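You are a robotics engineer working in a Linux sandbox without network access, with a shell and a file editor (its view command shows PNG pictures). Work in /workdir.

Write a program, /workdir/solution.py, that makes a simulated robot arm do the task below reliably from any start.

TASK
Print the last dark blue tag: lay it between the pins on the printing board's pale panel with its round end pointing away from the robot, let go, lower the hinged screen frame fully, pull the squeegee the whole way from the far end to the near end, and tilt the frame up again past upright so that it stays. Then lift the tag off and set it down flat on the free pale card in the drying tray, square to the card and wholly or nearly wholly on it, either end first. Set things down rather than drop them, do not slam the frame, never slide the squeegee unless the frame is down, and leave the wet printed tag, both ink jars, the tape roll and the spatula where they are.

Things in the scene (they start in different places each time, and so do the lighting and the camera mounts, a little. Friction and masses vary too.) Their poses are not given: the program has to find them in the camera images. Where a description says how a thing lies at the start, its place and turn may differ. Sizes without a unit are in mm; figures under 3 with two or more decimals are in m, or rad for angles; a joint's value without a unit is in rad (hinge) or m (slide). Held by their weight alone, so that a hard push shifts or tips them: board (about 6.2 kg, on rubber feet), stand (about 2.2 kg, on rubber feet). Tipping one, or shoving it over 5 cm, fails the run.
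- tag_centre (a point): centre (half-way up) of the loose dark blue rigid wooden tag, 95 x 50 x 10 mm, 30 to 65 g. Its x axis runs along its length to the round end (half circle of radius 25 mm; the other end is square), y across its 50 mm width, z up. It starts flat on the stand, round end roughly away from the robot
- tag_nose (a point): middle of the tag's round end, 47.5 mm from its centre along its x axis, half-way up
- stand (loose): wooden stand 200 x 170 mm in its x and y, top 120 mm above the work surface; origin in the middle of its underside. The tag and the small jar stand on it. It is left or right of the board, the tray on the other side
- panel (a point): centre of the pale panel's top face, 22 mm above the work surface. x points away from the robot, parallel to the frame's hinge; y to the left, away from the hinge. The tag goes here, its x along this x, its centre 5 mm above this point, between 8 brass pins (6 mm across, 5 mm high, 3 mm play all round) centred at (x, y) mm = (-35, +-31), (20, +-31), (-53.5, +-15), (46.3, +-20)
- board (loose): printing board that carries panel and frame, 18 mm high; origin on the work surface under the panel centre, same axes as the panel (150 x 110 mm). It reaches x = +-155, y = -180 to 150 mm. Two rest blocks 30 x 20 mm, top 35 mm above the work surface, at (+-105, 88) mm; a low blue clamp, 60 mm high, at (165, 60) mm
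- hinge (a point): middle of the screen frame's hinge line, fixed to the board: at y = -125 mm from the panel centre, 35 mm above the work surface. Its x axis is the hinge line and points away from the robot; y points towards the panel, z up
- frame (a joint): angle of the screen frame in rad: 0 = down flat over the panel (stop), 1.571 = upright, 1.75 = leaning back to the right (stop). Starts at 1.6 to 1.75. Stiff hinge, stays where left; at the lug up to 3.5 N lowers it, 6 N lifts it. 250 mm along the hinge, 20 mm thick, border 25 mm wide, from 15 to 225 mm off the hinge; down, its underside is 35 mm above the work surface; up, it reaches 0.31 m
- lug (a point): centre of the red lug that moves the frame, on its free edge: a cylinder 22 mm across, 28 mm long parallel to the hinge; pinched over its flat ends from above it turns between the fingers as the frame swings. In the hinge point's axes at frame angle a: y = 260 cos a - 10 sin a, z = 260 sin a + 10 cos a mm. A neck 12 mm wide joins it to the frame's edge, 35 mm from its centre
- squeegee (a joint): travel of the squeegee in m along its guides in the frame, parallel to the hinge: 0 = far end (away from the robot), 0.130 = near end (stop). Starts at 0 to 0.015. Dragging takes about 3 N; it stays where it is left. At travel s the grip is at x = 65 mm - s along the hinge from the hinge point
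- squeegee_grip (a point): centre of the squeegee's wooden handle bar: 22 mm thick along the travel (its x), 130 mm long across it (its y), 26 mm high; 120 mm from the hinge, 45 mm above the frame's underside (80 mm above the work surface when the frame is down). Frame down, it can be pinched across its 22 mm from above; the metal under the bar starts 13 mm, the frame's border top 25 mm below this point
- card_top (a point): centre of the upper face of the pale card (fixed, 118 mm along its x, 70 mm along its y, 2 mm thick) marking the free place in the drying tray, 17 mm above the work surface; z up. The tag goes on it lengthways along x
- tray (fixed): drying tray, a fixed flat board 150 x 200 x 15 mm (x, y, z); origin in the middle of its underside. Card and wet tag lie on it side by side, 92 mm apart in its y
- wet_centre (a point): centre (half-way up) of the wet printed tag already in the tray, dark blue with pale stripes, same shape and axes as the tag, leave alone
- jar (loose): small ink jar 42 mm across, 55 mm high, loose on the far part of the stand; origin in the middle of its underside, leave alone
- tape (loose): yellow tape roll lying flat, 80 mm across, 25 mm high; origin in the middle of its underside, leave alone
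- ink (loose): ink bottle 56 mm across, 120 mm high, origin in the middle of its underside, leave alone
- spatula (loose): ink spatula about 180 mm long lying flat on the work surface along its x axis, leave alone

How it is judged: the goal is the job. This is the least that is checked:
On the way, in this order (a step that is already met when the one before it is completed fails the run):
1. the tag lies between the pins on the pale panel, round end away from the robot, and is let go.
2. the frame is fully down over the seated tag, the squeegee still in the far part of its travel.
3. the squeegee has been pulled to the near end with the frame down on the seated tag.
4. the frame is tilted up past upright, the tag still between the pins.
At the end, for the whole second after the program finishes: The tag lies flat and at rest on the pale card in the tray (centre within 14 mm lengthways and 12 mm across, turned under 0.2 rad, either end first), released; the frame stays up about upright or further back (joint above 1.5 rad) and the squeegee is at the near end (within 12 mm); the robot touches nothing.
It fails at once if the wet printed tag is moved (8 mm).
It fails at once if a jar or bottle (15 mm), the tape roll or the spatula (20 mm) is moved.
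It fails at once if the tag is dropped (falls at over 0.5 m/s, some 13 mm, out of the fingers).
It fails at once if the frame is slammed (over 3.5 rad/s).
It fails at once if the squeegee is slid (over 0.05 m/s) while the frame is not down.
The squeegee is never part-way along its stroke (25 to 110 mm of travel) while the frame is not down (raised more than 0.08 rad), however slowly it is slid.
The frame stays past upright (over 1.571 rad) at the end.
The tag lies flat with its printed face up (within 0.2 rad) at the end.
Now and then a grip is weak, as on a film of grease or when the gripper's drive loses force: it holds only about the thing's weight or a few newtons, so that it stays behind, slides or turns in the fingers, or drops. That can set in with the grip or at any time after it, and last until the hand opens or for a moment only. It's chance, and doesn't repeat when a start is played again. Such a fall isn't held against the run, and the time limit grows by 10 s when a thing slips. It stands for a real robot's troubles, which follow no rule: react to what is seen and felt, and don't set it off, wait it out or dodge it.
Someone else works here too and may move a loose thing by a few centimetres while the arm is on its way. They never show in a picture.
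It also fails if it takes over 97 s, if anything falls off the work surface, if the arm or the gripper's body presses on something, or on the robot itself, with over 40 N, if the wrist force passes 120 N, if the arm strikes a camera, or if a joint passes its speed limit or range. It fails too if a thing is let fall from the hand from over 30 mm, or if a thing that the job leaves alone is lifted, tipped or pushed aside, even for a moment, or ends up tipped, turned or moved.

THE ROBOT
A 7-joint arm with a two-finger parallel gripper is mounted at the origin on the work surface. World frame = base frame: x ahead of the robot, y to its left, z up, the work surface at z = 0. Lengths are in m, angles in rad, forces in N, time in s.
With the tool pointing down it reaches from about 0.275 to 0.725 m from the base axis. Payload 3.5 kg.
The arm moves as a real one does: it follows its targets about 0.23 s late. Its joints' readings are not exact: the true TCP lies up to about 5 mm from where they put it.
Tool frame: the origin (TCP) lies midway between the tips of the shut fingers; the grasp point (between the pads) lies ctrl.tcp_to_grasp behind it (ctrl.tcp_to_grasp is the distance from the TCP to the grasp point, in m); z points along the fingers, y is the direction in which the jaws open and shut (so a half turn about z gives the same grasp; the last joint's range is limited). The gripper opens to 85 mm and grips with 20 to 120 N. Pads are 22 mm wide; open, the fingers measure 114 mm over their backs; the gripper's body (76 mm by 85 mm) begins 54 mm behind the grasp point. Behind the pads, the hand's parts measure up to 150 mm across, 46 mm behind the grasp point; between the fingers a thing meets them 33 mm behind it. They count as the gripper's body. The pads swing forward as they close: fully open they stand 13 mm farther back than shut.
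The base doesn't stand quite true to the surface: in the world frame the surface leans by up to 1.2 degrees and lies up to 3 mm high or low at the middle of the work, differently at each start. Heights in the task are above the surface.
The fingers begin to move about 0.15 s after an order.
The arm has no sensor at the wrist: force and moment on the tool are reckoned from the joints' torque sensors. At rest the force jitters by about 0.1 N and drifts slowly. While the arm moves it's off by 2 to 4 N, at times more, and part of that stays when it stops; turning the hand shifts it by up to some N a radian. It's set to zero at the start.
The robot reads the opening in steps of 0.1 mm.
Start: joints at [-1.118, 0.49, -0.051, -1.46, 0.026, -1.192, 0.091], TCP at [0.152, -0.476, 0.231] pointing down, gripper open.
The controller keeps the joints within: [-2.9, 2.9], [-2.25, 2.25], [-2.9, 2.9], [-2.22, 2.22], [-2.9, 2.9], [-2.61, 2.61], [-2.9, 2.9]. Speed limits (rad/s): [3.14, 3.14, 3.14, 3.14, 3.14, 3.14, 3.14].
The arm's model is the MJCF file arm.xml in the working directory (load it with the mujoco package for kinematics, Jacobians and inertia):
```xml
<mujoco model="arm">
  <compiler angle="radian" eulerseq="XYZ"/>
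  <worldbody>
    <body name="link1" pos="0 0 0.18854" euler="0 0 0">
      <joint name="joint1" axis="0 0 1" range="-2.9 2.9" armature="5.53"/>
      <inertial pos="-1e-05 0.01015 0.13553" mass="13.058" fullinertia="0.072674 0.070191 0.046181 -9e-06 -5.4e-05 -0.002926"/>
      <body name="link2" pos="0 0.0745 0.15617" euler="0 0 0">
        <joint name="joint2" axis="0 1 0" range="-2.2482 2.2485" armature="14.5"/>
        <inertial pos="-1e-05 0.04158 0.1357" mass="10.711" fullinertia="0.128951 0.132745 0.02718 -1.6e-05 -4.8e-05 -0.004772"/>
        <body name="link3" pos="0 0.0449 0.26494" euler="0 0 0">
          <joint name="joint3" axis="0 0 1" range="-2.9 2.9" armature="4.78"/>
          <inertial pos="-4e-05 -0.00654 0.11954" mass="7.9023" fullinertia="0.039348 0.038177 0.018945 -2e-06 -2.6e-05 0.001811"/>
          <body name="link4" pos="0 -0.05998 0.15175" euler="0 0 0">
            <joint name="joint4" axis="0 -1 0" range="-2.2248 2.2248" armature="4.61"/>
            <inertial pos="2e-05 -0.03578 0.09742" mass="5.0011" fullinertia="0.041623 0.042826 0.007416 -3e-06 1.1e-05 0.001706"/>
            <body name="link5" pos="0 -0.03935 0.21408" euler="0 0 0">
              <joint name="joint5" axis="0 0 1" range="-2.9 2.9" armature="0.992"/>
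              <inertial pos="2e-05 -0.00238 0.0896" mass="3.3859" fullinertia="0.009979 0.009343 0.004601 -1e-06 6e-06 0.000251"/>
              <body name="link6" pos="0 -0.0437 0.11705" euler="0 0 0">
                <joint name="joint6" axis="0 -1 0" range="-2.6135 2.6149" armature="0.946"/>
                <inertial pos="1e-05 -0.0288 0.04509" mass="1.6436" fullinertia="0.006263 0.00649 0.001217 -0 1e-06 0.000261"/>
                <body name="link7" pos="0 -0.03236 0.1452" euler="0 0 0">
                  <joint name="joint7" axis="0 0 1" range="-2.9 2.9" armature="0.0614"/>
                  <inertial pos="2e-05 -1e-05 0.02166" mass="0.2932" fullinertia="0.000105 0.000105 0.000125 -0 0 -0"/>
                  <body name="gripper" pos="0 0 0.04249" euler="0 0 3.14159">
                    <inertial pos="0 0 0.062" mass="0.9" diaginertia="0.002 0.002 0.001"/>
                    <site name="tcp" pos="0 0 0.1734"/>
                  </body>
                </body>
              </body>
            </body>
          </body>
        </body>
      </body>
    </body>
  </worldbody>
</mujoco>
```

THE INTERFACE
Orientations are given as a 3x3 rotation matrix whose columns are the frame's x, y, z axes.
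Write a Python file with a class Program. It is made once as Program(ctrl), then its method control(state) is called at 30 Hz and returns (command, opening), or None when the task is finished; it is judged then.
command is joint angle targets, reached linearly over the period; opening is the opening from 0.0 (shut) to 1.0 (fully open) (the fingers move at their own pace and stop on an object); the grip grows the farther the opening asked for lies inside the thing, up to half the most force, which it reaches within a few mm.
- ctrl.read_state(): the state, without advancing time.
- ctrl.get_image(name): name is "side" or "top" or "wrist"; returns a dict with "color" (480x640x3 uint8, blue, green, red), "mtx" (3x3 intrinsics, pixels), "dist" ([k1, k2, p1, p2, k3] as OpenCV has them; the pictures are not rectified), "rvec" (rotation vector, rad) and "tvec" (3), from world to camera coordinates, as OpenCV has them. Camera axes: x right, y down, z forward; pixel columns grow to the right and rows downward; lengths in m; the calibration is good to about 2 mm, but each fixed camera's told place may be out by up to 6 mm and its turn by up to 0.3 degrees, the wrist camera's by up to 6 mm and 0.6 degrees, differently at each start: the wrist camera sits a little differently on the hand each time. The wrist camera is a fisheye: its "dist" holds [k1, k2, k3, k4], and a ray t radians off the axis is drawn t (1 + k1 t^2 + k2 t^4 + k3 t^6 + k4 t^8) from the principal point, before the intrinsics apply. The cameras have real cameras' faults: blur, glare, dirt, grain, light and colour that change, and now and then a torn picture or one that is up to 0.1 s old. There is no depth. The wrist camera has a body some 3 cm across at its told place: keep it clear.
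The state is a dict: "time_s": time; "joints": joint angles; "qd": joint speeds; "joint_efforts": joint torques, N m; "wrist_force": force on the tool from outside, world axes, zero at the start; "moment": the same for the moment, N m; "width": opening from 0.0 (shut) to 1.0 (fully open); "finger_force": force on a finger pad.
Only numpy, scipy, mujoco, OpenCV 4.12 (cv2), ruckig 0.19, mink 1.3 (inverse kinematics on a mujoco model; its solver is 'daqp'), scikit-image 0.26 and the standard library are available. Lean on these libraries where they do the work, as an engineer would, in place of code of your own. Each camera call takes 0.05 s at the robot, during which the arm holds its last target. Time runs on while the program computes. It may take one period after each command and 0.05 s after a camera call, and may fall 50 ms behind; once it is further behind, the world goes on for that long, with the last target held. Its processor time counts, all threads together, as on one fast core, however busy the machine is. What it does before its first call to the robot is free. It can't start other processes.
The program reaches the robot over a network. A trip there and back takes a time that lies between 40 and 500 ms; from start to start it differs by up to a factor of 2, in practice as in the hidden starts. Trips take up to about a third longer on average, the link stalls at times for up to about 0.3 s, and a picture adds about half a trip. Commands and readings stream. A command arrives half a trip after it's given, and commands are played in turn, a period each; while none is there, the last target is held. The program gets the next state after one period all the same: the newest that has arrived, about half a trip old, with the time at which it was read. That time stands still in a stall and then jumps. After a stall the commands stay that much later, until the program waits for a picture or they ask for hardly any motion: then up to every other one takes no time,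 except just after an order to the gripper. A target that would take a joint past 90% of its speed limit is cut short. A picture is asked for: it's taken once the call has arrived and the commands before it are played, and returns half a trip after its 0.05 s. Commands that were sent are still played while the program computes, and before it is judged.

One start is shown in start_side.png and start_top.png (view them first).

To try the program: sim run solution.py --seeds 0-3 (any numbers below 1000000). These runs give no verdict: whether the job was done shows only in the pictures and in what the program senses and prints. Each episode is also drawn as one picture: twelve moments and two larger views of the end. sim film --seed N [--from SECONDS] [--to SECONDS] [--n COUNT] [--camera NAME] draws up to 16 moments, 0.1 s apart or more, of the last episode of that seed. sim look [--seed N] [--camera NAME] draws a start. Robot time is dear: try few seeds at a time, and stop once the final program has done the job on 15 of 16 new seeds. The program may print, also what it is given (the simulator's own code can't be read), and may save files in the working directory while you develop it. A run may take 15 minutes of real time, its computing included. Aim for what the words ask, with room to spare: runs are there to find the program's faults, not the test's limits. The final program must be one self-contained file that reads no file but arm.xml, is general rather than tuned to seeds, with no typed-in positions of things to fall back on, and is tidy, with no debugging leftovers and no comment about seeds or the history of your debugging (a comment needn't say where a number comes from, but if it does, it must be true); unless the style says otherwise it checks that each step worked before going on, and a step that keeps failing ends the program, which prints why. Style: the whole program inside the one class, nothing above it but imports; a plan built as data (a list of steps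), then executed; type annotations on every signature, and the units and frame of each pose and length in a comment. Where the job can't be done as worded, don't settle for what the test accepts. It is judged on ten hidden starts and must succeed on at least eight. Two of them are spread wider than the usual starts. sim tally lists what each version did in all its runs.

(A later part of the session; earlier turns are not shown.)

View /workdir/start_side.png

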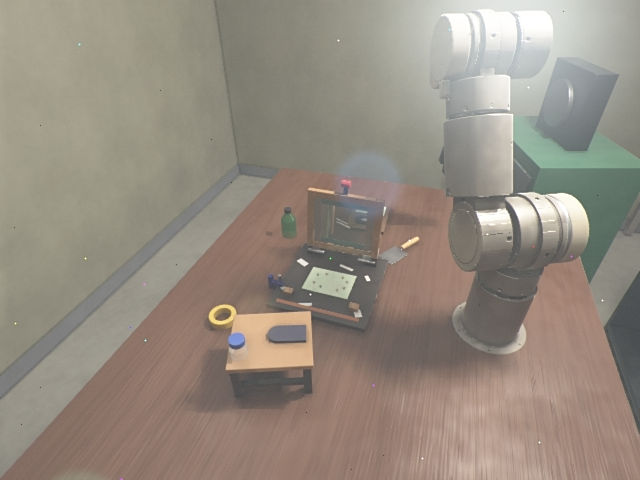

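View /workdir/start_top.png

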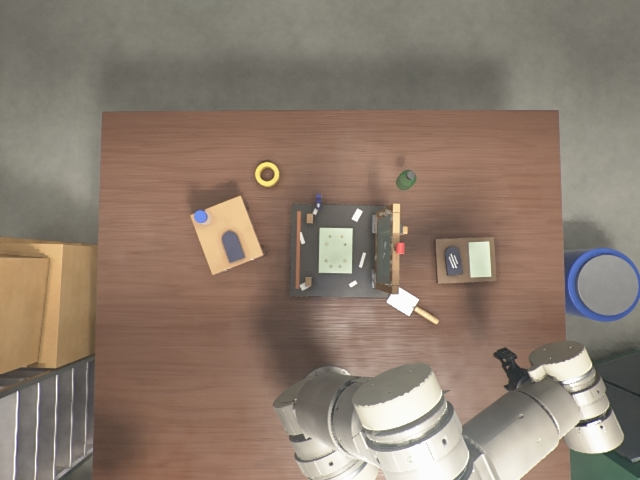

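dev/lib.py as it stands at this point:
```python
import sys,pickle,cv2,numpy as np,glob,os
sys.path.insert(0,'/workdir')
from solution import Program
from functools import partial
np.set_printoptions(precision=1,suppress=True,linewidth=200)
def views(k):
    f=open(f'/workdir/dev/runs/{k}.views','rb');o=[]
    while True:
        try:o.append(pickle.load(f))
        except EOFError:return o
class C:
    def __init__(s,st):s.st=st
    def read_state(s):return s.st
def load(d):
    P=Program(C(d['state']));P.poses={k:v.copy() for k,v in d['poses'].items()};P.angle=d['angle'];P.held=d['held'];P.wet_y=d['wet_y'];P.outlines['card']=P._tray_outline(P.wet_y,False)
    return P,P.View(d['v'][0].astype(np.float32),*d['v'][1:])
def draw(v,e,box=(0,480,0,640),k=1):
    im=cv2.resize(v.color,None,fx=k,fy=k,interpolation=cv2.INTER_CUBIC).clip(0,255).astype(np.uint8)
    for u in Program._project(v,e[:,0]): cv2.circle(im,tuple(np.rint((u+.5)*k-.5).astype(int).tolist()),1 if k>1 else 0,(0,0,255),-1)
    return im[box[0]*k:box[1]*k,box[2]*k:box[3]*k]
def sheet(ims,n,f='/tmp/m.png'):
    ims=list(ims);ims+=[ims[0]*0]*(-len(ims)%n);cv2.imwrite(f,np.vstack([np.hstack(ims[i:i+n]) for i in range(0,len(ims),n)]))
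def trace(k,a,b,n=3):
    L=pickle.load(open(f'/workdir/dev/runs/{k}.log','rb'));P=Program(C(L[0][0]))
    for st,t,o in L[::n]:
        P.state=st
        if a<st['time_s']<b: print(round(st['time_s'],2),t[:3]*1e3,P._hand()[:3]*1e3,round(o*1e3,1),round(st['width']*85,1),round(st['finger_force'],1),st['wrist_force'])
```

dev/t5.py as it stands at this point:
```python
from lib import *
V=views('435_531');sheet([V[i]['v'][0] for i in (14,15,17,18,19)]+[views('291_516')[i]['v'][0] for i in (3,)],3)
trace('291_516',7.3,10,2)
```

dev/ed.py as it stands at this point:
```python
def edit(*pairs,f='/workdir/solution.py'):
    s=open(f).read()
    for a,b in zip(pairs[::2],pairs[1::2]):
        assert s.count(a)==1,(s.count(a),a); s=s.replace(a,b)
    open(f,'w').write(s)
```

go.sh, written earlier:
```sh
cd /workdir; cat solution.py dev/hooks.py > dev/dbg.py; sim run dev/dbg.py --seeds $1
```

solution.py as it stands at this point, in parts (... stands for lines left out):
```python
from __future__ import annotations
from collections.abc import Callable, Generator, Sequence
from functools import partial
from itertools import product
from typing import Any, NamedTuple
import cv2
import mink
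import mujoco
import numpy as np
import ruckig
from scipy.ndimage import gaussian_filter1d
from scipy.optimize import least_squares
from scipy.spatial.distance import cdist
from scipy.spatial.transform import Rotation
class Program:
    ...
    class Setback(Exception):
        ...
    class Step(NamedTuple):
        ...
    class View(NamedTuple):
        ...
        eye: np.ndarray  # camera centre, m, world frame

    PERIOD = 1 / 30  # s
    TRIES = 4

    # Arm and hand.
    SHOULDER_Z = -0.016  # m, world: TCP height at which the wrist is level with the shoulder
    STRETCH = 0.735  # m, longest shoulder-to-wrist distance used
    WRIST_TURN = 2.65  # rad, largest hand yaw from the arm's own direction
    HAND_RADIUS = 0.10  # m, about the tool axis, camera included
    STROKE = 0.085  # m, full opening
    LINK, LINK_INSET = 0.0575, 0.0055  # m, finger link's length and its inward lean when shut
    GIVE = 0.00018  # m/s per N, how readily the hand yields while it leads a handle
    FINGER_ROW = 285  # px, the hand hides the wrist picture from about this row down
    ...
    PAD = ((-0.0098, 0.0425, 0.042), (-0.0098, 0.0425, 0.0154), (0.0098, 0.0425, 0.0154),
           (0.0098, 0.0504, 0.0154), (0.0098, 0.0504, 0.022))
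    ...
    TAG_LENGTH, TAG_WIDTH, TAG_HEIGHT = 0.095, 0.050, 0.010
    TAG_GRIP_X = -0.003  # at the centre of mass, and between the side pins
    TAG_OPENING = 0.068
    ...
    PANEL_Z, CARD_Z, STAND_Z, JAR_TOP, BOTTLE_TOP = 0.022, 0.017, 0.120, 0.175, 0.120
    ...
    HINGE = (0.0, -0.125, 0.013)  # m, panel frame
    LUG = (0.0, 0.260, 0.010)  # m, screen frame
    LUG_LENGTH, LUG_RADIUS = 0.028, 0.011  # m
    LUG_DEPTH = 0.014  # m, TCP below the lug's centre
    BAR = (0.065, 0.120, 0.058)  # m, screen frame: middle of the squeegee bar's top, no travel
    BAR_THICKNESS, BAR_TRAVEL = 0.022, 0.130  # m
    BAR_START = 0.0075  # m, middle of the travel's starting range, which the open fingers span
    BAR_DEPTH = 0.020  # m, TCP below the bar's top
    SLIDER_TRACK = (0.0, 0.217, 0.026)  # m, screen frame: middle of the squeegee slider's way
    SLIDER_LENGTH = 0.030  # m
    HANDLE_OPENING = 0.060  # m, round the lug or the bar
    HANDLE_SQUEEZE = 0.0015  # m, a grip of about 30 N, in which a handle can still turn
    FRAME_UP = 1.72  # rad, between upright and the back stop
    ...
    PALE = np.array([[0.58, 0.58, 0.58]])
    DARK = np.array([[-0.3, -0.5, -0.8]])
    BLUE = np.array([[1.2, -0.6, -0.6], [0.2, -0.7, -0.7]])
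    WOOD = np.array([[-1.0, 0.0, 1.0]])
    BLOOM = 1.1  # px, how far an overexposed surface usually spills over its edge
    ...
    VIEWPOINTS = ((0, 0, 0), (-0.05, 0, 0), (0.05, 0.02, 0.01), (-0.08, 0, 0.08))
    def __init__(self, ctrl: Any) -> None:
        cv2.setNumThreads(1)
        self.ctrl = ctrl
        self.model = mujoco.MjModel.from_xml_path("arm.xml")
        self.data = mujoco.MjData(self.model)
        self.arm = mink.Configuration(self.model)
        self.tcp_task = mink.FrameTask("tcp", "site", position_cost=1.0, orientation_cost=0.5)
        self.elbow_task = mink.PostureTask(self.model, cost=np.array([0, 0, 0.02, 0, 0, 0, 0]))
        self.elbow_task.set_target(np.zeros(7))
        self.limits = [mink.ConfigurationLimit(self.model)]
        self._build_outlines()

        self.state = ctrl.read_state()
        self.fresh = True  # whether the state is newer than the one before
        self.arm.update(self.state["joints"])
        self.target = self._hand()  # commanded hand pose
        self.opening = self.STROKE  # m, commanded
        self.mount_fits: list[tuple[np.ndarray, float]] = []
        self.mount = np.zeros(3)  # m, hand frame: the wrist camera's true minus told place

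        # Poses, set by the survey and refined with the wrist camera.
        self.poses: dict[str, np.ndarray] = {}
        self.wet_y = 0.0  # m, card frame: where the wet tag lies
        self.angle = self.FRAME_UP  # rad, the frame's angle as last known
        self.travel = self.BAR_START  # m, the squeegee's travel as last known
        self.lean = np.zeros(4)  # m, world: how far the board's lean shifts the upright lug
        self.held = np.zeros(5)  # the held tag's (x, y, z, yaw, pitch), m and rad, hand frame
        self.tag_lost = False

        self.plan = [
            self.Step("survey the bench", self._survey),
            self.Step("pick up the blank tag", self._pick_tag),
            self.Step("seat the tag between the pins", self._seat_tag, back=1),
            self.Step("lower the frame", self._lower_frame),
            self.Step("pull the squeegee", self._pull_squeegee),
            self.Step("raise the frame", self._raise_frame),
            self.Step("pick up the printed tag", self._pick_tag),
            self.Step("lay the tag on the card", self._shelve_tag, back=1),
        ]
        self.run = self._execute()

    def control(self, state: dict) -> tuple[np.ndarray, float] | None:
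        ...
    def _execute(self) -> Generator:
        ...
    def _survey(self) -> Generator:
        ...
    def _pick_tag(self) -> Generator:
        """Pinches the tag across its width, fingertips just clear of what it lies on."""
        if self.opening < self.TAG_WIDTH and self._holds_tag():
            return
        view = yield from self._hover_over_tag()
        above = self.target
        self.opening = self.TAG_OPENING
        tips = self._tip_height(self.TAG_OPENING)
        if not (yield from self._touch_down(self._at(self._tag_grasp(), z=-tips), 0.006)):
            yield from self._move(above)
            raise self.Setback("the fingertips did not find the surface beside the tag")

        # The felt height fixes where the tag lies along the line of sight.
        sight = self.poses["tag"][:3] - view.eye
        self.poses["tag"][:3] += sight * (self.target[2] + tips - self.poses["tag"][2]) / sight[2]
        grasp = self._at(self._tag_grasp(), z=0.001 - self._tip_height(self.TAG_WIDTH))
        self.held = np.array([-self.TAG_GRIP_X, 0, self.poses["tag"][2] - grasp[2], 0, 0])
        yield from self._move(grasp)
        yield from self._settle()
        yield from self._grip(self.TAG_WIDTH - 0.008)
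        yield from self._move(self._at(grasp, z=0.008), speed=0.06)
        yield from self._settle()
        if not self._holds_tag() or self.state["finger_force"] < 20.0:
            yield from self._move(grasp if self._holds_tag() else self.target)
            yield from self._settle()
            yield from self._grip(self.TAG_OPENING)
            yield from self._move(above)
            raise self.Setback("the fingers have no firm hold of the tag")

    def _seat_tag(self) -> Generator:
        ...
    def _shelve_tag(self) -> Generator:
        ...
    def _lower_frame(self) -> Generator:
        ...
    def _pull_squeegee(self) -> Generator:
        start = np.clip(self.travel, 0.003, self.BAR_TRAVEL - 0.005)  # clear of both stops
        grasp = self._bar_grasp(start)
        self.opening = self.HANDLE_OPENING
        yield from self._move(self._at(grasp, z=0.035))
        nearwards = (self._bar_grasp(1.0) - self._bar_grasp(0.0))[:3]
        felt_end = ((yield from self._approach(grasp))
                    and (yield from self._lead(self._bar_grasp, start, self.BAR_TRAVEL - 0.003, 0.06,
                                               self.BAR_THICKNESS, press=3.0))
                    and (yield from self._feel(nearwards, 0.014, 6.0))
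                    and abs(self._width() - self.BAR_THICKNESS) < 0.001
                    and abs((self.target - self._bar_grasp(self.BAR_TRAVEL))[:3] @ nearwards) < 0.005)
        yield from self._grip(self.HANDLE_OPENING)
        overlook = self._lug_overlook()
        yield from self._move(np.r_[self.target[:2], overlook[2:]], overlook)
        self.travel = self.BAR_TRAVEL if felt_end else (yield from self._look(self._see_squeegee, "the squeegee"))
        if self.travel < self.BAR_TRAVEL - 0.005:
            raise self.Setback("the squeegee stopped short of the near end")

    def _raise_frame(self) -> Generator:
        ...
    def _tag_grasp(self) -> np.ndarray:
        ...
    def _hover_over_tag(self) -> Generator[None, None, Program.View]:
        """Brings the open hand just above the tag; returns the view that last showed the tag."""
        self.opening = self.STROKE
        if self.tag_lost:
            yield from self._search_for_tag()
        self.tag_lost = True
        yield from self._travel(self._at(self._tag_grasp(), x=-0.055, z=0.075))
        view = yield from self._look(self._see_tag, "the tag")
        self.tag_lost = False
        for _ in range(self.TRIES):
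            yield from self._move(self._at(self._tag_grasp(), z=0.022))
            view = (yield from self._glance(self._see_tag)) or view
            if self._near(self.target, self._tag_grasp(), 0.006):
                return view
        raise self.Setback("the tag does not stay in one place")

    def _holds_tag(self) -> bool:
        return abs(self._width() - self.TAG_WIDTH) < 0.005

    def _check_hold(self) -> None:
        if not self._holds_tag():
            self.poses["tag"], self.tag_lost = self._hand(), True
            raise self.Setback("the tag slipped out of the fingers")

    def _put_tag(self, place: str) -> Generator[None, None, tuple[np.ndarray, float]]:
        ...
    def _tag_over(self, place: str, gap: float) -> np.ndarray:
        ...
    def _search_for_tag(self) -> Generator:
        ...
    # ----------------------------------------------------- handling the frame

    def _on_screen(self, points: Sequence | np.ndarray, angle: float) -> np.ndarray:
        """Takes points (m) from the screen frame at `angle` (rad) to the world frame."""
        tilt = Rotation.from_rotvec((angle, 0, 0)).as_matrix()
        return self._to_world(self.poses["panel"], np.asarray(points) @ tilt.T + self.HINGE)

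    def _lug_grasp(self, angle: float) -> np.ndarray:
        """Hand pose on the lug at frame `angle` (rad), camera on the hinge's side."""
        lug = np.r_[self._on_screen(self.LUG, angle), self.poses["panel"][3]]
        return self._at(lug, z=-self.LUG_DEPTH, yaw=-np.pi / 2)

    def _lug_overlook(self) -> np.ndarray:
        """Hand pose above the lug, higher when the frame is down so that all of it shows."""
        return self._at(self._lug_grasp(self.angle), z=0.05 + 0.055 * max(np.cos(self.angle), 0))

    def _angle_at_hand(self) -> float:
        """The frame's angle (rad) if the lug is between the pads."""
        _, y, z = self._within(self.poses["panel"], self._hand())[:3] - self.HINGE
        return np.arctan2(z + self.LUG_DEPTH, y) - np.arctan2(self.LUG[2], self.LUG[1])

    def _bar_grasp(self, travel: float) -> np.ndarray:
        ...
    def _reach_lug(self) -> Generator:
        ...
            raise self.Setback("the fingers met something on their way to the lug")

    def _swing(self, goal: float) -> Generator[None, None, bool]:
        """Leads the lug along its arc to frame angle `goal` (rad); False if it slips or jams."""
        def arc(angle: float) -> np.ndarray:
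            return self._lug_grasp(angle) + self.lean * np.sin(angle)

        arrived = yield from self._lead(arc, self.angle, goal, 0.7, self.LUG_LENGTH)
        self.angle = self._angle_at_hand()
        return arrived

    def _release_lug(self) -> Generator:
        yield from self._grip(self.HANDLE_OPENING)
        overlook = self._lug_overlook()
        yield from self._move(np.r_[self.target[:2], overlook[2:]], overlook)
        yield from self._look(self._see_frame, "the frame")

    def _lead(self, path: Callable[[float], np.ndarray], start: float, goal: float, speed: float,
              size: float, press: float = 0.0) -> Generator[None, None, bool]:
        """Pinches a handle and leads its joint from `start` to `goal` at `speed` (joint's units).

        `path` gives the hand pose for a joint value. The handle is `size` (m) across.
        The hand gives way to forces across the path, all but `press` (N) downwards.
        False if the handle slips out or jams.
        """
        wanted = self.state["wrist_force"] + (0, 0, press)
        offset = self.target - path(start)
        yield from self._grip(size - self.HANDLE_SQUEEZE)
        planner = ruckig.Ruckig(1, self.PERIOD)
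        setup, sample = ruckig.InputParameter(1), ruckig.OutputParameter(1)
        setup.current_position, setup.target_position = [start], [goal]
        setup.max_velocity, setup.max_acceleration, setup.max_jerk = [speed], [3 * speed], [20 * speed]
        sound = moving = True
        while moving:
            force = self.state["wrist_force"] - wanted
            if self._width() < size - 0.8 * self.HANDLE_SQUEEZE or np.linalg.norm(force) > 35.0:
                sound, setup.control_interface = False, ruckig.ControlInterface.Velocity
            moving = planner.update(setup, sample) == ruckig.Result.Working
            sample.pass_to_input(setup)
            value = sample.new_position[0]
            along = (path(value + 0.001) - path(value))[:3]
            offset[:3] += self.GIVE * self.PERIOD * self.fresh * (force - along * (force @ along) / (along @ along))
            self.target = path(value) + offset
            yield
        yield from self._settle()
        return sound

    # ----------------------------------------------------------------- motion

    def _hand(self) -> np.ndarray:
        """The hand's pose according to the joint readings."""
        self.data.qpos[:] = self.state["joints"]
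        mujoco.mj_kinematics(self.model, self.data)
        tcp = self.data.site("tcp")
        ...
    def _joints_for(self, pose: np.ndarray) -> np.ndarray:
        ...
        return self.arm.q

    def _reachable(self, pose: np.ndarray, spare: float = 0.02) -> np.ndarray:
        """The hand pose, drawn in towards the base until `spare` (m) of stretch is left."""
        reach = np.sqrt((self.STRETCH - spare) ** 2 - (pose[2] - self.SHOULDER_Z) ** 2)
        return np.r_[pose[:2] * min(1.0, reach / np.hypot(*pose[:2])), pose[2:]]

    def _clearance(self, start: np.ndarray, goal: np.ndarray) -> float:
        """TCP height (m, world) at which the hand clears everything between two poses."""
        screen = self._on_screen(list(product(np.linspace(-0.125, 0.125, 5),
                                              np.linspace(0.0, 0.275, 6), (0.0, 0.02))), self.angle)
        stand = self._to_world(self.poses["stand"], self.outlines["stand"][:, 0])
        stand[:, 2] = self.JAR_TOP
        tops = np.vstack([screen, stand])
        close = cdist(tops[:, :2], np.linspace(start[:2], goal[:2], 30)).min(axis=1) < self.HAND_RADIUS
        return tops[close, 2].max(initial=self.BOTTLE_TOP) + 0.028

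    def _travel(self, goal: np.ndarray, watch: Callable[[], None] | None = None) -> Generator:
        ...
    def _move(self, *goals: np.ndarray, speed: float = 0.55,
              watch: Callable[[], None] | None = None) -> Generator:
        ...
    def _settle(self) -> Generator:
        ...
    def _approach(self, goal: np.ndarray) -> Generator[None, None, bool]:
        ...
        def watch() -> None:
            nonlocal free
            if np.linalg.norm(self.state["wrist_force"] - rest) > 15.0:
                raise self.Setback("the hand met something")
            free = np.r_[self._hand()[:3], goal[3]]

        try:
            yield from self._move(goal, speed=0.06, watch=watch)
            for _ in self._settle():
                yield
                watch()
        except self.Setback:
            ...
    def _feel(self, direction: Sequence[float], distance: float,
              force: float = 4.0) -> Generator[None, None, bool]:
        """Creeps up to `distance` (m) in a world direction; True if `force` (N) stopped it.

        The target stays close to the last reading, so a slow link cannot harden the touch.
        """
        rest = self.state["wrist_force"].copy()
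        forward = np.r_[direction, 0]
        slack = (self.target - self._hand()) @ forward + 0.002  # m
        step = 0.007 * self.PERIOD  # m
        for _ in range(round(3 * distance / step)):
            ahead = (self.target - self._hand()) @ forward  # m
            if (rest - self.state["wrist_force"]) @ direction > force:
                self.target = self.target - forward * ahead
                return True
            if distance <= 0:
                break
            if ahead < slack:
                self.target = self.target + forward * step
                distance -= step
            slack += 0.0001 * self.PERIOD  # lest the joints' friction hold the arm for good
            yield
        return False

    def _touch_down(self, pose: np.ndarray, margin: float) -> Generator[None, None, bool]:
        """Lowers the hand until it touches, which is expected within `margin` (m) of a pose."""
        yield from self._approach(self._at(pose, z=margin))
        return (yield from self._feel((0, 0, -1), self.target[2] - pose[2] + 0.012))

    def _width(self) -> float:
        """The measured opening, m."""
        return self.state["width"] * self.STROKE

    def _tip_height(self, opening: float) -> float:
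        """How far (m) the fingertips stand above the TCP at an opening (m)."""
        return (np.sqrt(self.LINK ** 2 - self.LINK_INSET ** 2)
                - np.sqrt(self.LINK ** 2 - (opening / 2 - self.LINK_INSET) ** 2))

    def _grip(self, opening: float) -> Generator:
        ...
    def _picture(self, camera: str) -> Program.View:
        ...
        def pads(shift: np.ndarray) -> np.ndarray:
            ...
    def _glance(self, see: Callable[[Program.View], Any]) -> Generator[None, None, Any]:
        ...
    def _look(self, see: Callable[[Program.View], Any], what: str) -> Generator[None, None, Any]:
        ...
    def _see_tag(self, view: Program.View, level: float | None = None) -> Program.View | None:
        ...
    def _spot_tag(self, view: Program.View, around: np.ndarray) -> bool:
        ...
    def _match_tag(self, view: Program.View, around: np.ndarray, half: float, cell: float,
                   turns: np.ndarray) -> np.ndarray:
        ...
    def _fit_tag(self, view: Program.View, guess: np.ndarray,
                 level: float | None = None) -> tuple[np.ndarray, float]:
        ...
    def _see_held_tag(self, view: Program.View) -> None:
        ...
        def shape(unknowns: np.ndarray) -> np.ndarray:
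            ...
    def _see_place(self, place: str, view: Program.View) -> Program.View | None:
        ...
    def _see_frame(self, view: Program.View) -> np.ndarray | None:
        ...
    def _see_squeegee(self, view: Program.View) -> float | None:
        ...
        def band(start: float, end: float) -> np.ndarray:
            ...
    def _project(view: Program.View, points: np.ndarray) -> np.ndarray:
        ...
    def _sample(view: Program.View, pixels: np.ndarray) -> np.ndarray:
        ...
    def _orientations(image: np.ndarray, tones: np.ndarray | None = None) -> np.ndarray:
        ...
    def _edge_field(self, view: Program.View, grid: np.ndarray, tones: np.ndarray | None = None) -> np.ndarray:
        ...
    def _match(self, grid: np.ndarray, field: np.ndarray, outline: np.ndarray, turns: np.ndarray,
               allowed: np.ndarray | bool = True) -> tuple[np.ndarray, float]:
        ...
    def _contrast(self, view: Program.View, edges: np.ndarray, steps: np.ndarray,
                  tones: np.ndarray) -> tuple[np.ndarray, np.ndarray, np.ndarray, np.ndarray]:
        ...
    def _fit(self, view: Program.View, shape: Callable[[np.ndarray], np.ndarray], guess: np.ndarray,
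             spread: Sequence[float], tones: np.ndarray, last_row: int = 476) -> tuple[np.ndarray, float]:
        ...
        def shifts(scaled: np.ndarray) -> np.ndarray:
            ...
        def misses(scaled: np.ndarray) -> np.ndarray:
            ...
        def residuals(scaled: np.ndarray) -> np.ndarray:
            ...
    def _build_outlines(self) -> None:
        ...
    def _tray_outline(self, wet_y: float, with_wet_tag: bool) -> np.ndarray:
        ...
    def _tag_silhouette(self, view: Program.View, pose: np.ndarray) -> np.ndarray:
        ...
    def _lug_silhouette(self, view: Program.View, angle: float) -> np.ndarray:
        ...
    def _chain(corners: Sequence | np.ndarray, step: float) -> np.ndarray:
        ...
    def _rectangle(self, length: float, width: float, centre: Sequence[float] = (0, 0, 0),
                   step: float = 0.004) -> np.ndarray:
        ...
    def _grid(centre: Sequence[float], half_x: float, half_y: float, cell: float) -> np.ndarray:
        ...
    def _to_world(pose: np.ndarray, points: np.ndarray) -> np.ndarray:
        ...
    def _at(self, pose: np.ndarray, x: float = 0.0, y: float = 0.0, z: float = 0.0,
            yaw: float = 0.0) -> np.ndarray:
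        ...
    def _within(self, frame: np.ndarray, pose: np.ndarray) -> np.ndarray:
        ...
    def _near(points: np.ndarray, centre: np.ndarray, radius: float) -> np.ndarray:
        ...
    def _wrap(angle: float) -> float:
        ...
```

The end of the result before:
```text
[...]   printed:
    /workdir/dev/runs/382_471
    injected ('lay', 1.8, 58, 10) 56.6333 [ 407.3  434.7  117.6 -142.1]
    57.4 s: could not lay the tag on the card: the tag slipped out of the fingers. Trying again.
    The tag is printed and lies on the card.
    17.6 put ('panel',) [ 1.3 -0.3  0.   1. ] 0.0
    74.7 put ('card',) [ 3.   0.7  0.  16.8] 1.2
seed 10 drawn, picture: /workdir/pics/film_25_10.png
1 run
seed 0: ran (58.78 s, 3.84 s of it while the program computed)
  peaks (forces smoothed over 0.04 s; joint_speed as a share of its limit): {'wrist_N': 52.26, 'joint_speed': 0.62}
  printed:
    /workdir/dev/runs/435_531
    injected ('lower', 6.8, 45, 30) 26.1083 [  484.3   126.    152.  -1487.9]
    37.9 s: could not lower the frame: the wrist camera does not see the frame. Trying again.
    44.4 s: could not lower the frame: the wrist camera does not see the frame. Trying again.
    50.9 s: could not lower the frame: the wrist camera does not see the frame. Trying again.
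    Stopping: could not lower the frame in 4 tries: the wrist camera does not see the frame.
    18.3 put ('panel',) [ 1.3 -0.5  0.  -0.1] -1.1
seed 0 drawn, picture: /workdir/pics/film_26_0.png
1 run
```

```bash
cd /workdir; sed -n '/lower the/,$p' dev/runs/435_531.txt | head -20; cat > dev/t5.py <<'E'
from lib import *
V=views('435_531');sheet([V[i]['v'][0] for i in (9,11,13,15)]+[views('400_528')[i]['v'][0] for i in (4,6)],3)
trace('435_531',24.8,31,4)
E
python dev/t5.py
```

View /tmp/m.png

```text
18.3 == lower the frame
21.2   v8 frame 1.765 [0. 0. 0. 0.]
22.9 approach True
27.1 lead True [14.5 10.5 13.4] 26.5 35.9
29.9 feel False [  0.    0.  -18.2   0. ] [  479.7   159.1    21.5 -1486.6]
32.2   v9 frame 0.016 None
32.5   v10 frame 0.016 None
33.7   v11 frame 0.016 None
33.9   v12 frame 0.016 None
35.2   v13 frame 0.016 None
35.5   v14 frame 0.016 None
37.0   v15 frame 0.016 None
37.2   v16 frame 0.016 None
37.9 !! the wrist camera does not see the frame
37.9 peakF [30.5  6.8 41.1]
37.9 == lower the frame
38.7   v17 frame 0.016 None
38.9   v18 frame 0.016 None
40.0   v19 frame 0.016 None
40.3   v20 frame 0.016 None
24.84 [490.9  36.9 248.7] [498.2 -54.4 282.1] 26.5 27.3 34.8 [-4.6 -5.6  8.7]
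24.98 [489.   56.9 235. ] [496.4 -31.1 276.6] 26.5 27.3 35.3 [-5.2 -4.6 10. ]
25.11 [487.3  75.5 219.5] [494.5  -8.1 268.9] 26.5 27.3 35.6 [-5.1 -3.  10.1]
25.24 [485.7  92.5 202.4] [492.8  13.5 259.7] 26.5 27.3 34.8 [-3.  -6.2  2.1]
25.37 [484.3 107.9 183.6] [491.3  33.6 248.9] 26.5 27.3 35.3 [-3.1 -3.4  5.5]
25.51 [483.1 121.5 163.5] [489.6  55.2 234.6] 26.5 27.3 35.8 [-4.  -1.4  8.7]
25.64 [482.  133.1 142.2] [488.7  74.2 218.6] 26.5 38.0 0.0 [ 0.7 -0.8  1. ]
25.77 [481.2 142.7 119.9] [487.2  91.1 201.4] 26.5 45.0 0.0 [ 0.4 -0.9  2.2]
25.92 [480.5 150.2  96.9] [485.9 107.3 181.4] 26.5 45.0 0.0 [ 0.7 -0.7  1.3]
26.04 [480.1 155.5  73.3] [484.8 119.9 162.5] 26.5 45.0 0.0 [ 1.  -0.4  2.8]
26.18 [479.8 158.2  53.2] [483.9 131.5 141.2] 26.5 45.0 0.0 [ 0.8 -1.   1.3]
26.31 [479.7 159.   42.2] [483.1 141.1 118.8] 26.5 45.0 0.0 [ 0.5 -1.1  0.3]
26.44 [479.7 159.1  39.7] [482.6 148.5  95.7] 26.5 45.0 0.0 [-0.  -1.2  1.1]
26.57 [479.7 159.1  39.7] [481.8 153.6  73.1] 26.5 45.0 0.0 [ 0.1 -0.7  0.8]
26.71 [479.7 159.1  39.7] [481.  156.1  55.2] 26.5 29.3 0.0 [ 0.2 -0.6 -0.3]
26.84 [479.7 159.1  39.7] [480.3 157.5  45.5] 26.5 26.5 0.0 [ 0.5 -1.5  0.3]
26.92 [479.7 159.1  39.7] [480.3 158.1  43.2] 26.5 26.5 0.0 [ 0.3 -1.6  0.3]
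26.92 [479.7 159.1  39.7] [480.3 158.1  43.2] 26.5 26.5 0.0 [ 0.3 -1.6  0.3]
27.24 [479.7 159.1  39. ] [480.1 158.8  40.4] 26.5 26.5 0.0 [ 0.7 -1.   0.5]
27.38 [479.7 159.1  38.1] [480.  158.8  40.1] 26.5 26.5 0.0 [ 0.8 -1.2  0.4]
27.51 [479.7 159.1  37.1] [479.9 159.   39.5] 26.5 26.5 0.0 [ 1.  -0.9  0.5]
27.64 [479.7 159.1  36.2] [479.8 159.1  38.6] 26.5 26.5 0.0 [ 0.7 -0.9  0.3]
27.78 [479.7 159.1  35.3] [479.7 159.1  37.7] 26.5 26.5 0.0 [ 0.6 -0.8  0.5]
27.91 [479.7 159.1  34.3] [479.7 159.1  36.8] 26.5 26.5 0.0 [ 0.5 -0.8  0.5]
28.04 [479.7 159.1  33.4] [479.7 159.1  35.9] 26.5 26.5 0.0 [ 0.3 -0.8  0.7]
28.18 [479.7 159.1  32.5] [479.7 159.1  34.9] 26.5 26.5 0.0 [ 0.3 -0.7  0.6]
28.31 [479.7 159.1  31.5] [479.7 159.2  34. ] 26.5 26.5 0.0 [ 0.2 -0.7  0.6]
28.42 [479.7 159.1  30.6] [479.6 159.2  33.2] 26.5 26.5 0.0 [ 0.3 -0.5  0.8]
28.42 [479.7 159.1  29.9] [479.6 159.2  33.2] 26.5 26.5 0.0 [ 0.3 -0.5  0.8]
28.71 [479.7 159.1  29.7] [479.6 159.2  31.3] 26.5 26.5 0.0 [ 0.8 -0.3  0.4]
28.84 [479.7 159.1  28.7] [479.6 159.2  31. ] 26.5 26.5 0.0 [ 0.8 -0.   0.6]
28.98 [479.7 159.1  27.8] [479.7 159.2  30.5] 26.5 26.5 0.0 [ 0.7 -0.2  0.6]
29.11 [479.7 159.1  26.9] [479.7 159.2  29.9] 26.5 26.5 0.0 [ 0.6 -0.5  0.8]
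29.24 [479.7 159.1  25.9] [479.7 159.2  29.1] 26.5 26.5 0.0 [ 0.7 -0.5  0.6]
29.38 [479.7 159.1  25. ] [479.6 159.2  28.2] 26.5 26.5 0.0 [ 0.7 -0.4  0.6]
29.51 [479.7 159.1  24.1] [479.6 159.2  27.3] 26.5 26.5 0.0 [ 0.6 -0.4  0.6]
29.64 [479.7 159.1  23.1] [479.7 159.2  26.4] 26.5 26.5 0.0 [ 0.7 -0.4  0.3]
29.77 [479.7 159.1  22.2] [479.6 159.2  25.5] 26.5 26.5 0.0 [ 0.6 -0.2  0.4]
29.91 [479.7 159.1  21.5] [479.7 159.2  24.6] 60.0 26.5 2.7 [-0.5  0.3  5.5]
30.04 [479.7 159.1  21.5] [479.8 159.2  24.5] 60.0 26.5 8.2 [-4.  -0.5 17. ]
30.15 [479.7 159.1  21.5] [479.8 159.2  24.4] 60.0 26.5 13.3 [-6.8 -0.6 27.2]
30.15 [479.7 159.1  21.5] [479.8 159.2  24.4] 60.0 26.5 13.3 [-6.8 -0.6 27.2]
30.44 [479.7 159.1  21.5] [472.1 158.3  21.7] 60.0 49.4 19.6 [-36.5   3.9  38.9]
30.57 [479.7 159.1  21.6] [478.3 159.1  21.1] 60.0 60.0 0.0 [-0.8 -1.4 -0.7]
30.71 [479.7 159.1  30.7] [478.8 159.2  21. ] 60.0 60.0 0.0 [ 1.5 -0.3 -0.2]
30.84 [479.7 159.1  65.2] [479.  159.8  21.2] 60.0 60.0 0.0 [ 0.9  0.1 -0.1]
30.98 [479.7 159.1 110.8] [478.7 159.2  21.3] 60.0 60.0 0.0 [ 1.1  0.  -0.4]
```

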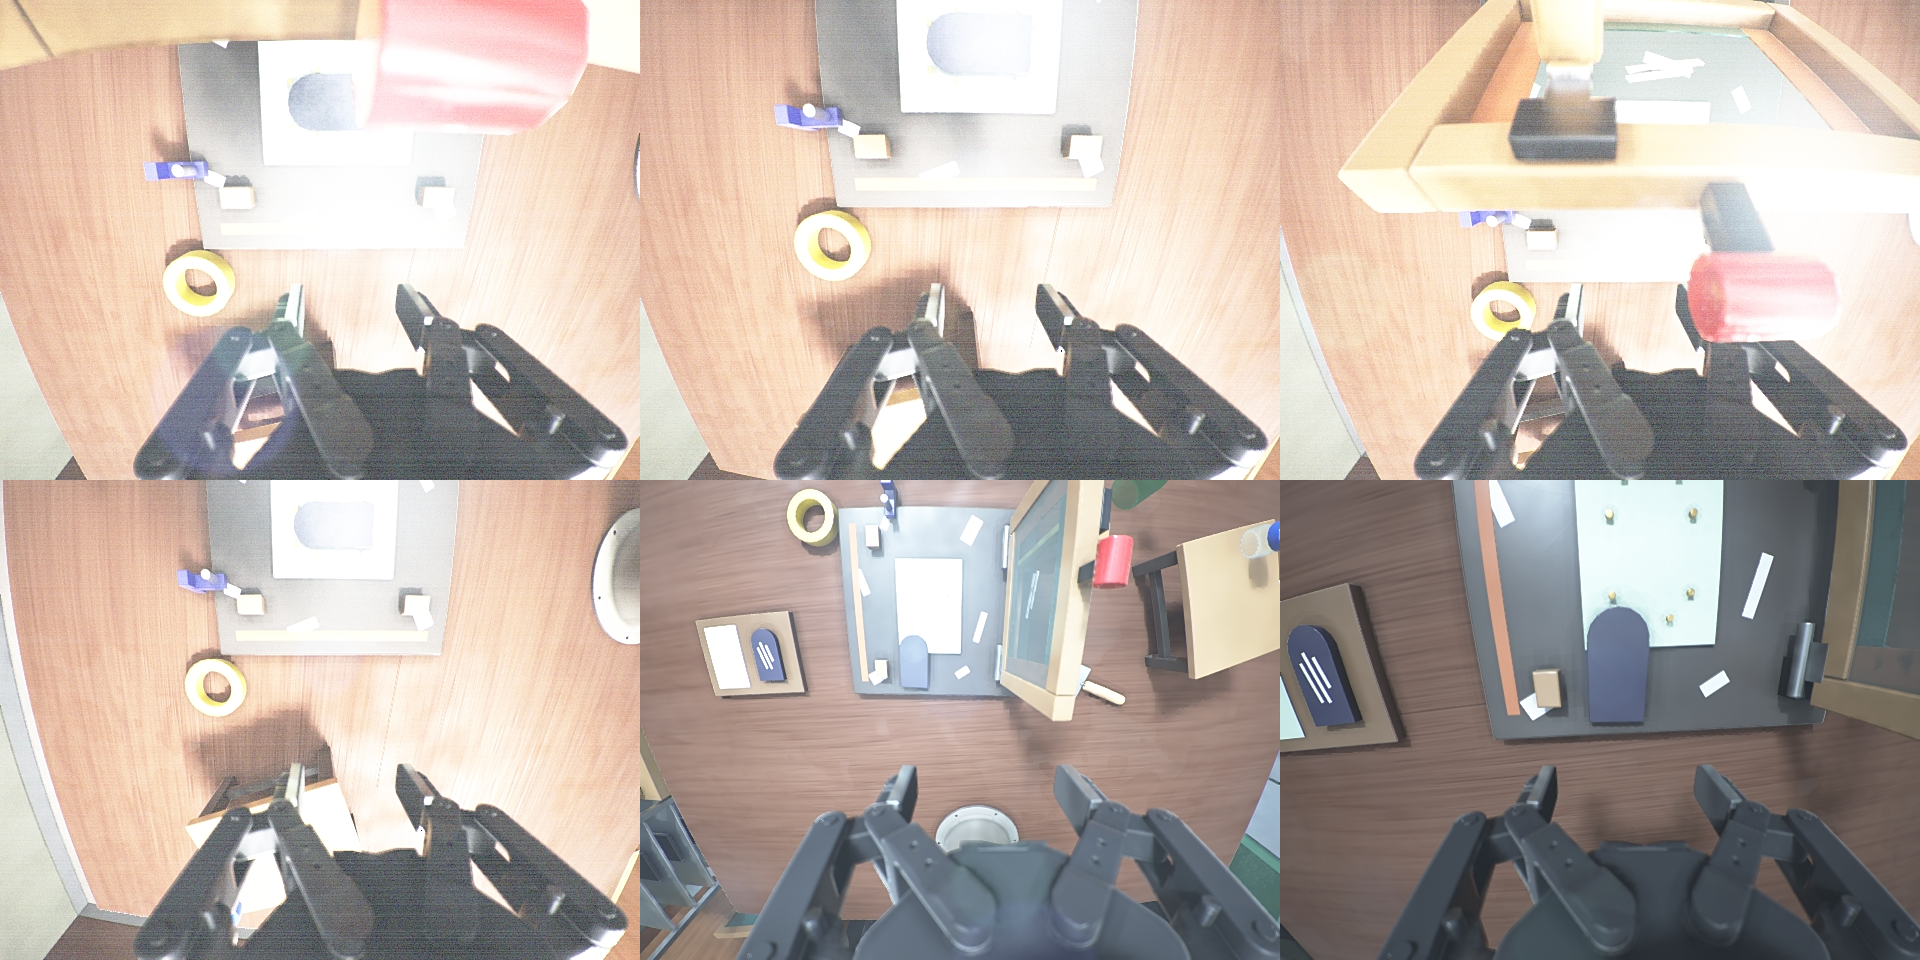

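```bash
cd /workdir/dev; python - <<'E'
from ed import edit
s=open('../solution.py').read()
def between(a,b): return s[s.index(a):s.index(b)]
edit(between('        sound = moving = True','    # ----------------------------------------------------------------- motion'),
'''        lost_at, moving = None, True
        while moving:
            force = self.state["wrist_force"] - wanted
            if lost_at is None and (not self._holds(size, 8.0) or np.linalg.norm(force) > 35.0):
                lost_at, setup.control_interface = self._hand(), ruckig.ControlInterface.Velocity
            moving = planner.update(setup, sample) == ruckig.Result.Working
            sample.pass_to_input(setup)
            value = sample.new_position[0]
            along = (path(value + 0.001) - path(value))[:3]
            across = force - along * (force @ along) / (along @ along)
            offset[:3] += self.GIVE * self.PERIOD * self.fresh * across
            self.target = path(value) + offset
            yield
        if lost_at is not None:
            yield from self._grip(self.HANDLE_OPENING)
            yield from self._move(lost_at if back_up else self.target, speed=0.15)
        yield from self._settle()
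        return lost_at is None and self._holds(size, 8.0)

'''.replace('''            yield from self._grip(self.HANDLE_OPENING)
            yield from self._move(lost_at if back_up else self.target, speed=0.15)
''','').replace('''        if lost_at is not None:
''','').replace('lost_at, moving = None, True','sound = moving = True').replace('''            if lost_at is None and (not self._holds(size, 8.0) or np.linalg.norm(force) > 35.0):
                lost_at, setup.control_interface = self._hand(), ruckig''','''            if not holding() or np.linalg.norm(force) > 35.0:
                sound, setup.control_interface = False, ruckig''').replace('''        yield from self._settle()
        return lost_at is None and self._holds(size, 8.0)''','''        for _ in self._settle():
            sound &= holding()
            yield
        return sound'''),
'''        wanted = self.state["wrist_force"] + (0, 0, press)
''','''        def holding() -> bool:
            if self._holds(size, 1.0):
                self.last_hold = self._hand()
            return self._holds(size, 8.0)

        self.last_hold = self._hand()
        wanted = self.state["wrist_force"] + (0, 0, press)
''',
'[speed], [3 * speed], [20 * speed]','[speed], [4 * speed], [30 * speed]',
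'''goal, 0.7, self.LUG_LENGTH)
        self.angle = self._angle_at_hand()
''','''goal, 0.55, self.LUG_LENGTH)
        self.angle = self._angle_at(self.last_hold)
        if not arrived:
            # The way the hand came is the one way out that is known to be clear of the lug.
            yield from self._grip(self.HANDLE_OPENING)
            yield from self._move(self.last_hold, speed=0.15)
''',
'def _angle_at_hand(self)','def _angle_at(self, hand: np.ndarray)','if the lug is between the pads.','if the lug is between the pads at a hand pose.',
'self.poses["panel"], self._hand())[:3]','self.poses["panel"], hand)[:3]',
'''    def _holds_tag(self) -> bool:
        return abs(self._width() - self.TAG_WIDTH) < 0.005
''','''    def _holds_tag(self) -> bool:
        return self._holds(self.TAG_WIDTH, 0.0)
''',
'if not self._holds_tag() or self.state["finger_force"] < 20.0:','if not self._holds(self.TAG_WIDTH, 20.0):',
'''    def _tip_height(''','''    def _holds(self, size: float, force: float) -> bool:
        """Whether the pads press with at least `force` (N) on a thing `size` (m) across."""
        return abs(self._width() - size) < 0.005 and abs(self.state["finger_force"]) >= force

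    def _tip_height(''',
'''        self.opening = self.STROKE  # m, commanded
''','''        self.opening = self.STROKE  # m, commanded
        self.last_hold = self.target  # hand pose at which a handle was last felt in the pads
''',
between('        for _ in range(round(3 * distance / step)):','    def _touch_down('),
'''        waiting = 0  # periods since the target last advanced
        while waiting < 20:
            ahead = (self.target - self._hand()) @ forward  # m
            if (rest - self.state["wrist_force"]) @ direction > force:
                self.target = self.target - forward * ahead
                yield from range(3)
                return True
            waiting += 1
            if ahead < slack and distance > 0:
                self.target = self.target + forward * step
                distance, waiting = distance - step, 0
            yield
        return False

'''.replace('                yield from range(3)\n',''),
'[1.8]','[1.5]',
between('        """The hand pose, drawn in','    def _clearance('),
'''        """The nearest hand pose on the same bearing that leaves `spare` (m) of the arm's stretch."""
        spans = np.array([self.FOLD, self.STRETCH - spare])
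        radii = np.sqrt((spans ** 2 - (pose[2] - self.SHOULDER_Z) ** 2).clip(0))
        radius = np.hypot(*pose[:2])
        return np.r_[pose[:2] * np.clip(radius, *radii) / radius, pose[2:]]

''',
'STRETCH = 0.735  # m, longest shoulder','FOLD, STRETCH = 0.355, 0.735  # m, shortest and longest shoulder',
'''        screen = self._on_screen(list(product(np.linspace(-0.125, 0.125, 5),
                                              np.linspace(0.0, 0.275, 6), (0.0, 0.02))), self.angle)
''','','np.vstack([screen, stand])','np.vstack([self._screen_points(), stand])',
'''    def _lug_grasp(''','''    def _screen_points(self) -> np.ndarray:
        """World points (m) all over the frame, out to the lug's radius."""
        points = product(np.linspace(-0.125, 0.125, 9), np.linspace(0.0, 0.275, 6), (0.0, 0.02))
        return self._on_screen(list(points), self.angle)

    def _lug_grasp(''',
'''        self.tag_lost = True
        yield from self._travel(self._at(self._tag_grasp()''','''        self.tag_lost = True
        if self._near(self._screen_points(), self.poses["tag"], 0.065).any():
            raise self.Setback("the tag lies too close to the frame for the hand to fit")
        yield from self._travel(self._at(self._tag_grasp()''')
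E
cd ..; mv dev/runs/* dev/old; echo "[('lower',7.2,45,30),('pull',3.5,50,12)]" > dev/inj; sh dev/go.sh 0;  echo "[('raise',3.6,45,30)]" > dev/inj; sh dev/go.sh 39; grep -hE "frame [-0-9N]|lead|bar|feel" dev/runs/*.txt
```

```text
seed 0: ran (88.89 s, 3.54 s of it while the program computed)
  peaks (forces smoothed over 0.04 s; joint_speed as a share of its limit): {'wrist_N': 32.57, 'joint_speed': 0.62}
  printed:
    /workdir/dev/runs/435_531
    injected ('lower', 7.2, 45, 30) 26.075 [  483.3   123.7   158.2 -1486.3]
    34.1 s: could not lower the frame: the frame did not come down on its rests. Trying again.
    injected ('pull', 3.5, 50, 12) 48.7333 [  494.7    19.9    79.3 -1487.2]
    53.2 s: could not pull the squeegee: the squeegee stopped short of the near end. Trying again.
    The tag is printed and lies on the card.
    17.9 put ('panel',) [ 1.4 -0.4  0.  -1.5] -0.9
    87.4 put ('card',) [ 0.4 -0.7  0.   4.3] 1.3
seed 0 drawn, picture: /workdir/pics/film_27_0.png
1 run
seed 39: ran (71.33 s, 1.77 s of it while the program computed)
  peaks (forces smoothed over 0.04 s; joint_speed as a share of its limit): {'wrist_N': 19.84, 'joint_speed': 0.58}
  printed:
    /workdir/dev/runs/369_579
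    injected ('raise', 3.6, 45, 30) 42.8083 [  616.9   165.8   172.3 -1463.5]
    45.2 s: could not raise the frame: the frame is not past upright. Trying again.
    The tag is printed and lies on the card.
    17.2 put ('panel',) [ 0.4 -0.6  0.   2.7] -0.1
    69.9 put ('card',) [ 0.1 -0.8  0.  -1.6] 1.3
seed 39 drawn, picture: /workdir/pics/film_28_39.png
1 run
7.3 feel True [ 0.   0.  -5.1  0. ] [ 536.1  394.1  124.2 -297.3]
15.1 feel True [ 0.   0.  -6.6  0. ] [626.6  74.6  27.8 109.8]
20.3   v8 frame 1.73 [-4.5 -0.5  0.   0. ]
26.6 lead True [ 6.9 10.   7.9] 27.1 37.8
28.0 feel True [ 0.   0.  -4.2  0. ] [  612.3   211.     37.1 -1463.5]
29.8   v9 frame 0.015 [0. 0. 0. 0.]
35.4 lead True [ 5.7  6.6 18.8] 21.1 33.9
36.6 feel True [-4.  -0.4  0.   0. ] [  563.8    63.8    78.8 -1463.5]
38.9   v10 frame 0.02 [0. 0. 0. 0.]
42.8 lead False [ 6.5  4.2 11.5] 45.0 33.4
45.2   v11 frame 0.279 [0. 0. 0. 0.]
45.5   v12 frame 0.274 [0. 0. 0. 0.]
51.4 lead True [12.5  6.4 15.3] 27.1 34.0
53.4   v13 frame 1.695 [-4.5 -0.5  0.   0. ]
59.9 feel True [ 0.   0.  -6.5  0. ] [627.6  74.5  21.9 111.4]
67.9 feel True [ 0.   0.  -5.2  0. ] [ 585.9 -300.6   14.6 -106.6]
7.6 feel True [ 0.   0.  -5.3  0. ] [478.5 450.  123.8 231.5]
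15.6 feel True [ 0.   0.  -7.4  0. ] [490.4  24.3  25.7  83.5]
20.9   v8 frame 1.765 [0. 0. 0. 0.]
26.5 lead False [12.9 11.4 11.4] 39.1 35.2
29.0   v9 frame 0.804 None
29.3   v10 frame 0.804 None
30.6   v11 frame 0.804 None
30.9   v12 frame 0.804 None
32.3   v13 frame 0.804 None
32.6   v14 frame 0.804 None
34.1   v15 frame 0.819 [1.5 0.1 0.  0. ]
35.9   v16 frame 0.819 None
36.2   v17 frame 0.819 None
37.5   v18 frame 0.819 None
37.7   v19 frame 0.819 [1.5 0.1 0.  0. ]
42.5 lead True [16.7  7.6 11.7] 27.1 33.3
42.9 feel True [0. 0. 1. 0.] [  480.6   160.7    40.9 -1486.7]
44.8   v20 frame 0.005 [1.5 0.1 0.  0. ]
49.4 lead False [ 6.   6.3 17.4] 21.1 33.7
51.8   v21 bar None
52.0   v22 bar None
53.2   v23 bar 83.0
57.2 lead True [ 4.6  6.  17.8] 21.1 33.5
58.3 feel True [-3.4 -0.3  0.   0. ] [  428.1    15.1    79.8 -1486.7]
60.7   v24 frame 0.0 None
60.9   v25 frame 0.015 [1.5 0.1 0.  0. ]
67.4 lead True [11.7  6.6 14.1] 27.1 34.4
69.1   v26 frame 1.7 [0. 0. 0. 0.]
75.8 feel True [ 0.   0.  -6.8  0. ] [491.4  24.5  20.2  83. ]
84.7 feel True [ 0.   0.  -5.2  0. ] [ 425.4 -383.8   15.1  149.9]
```

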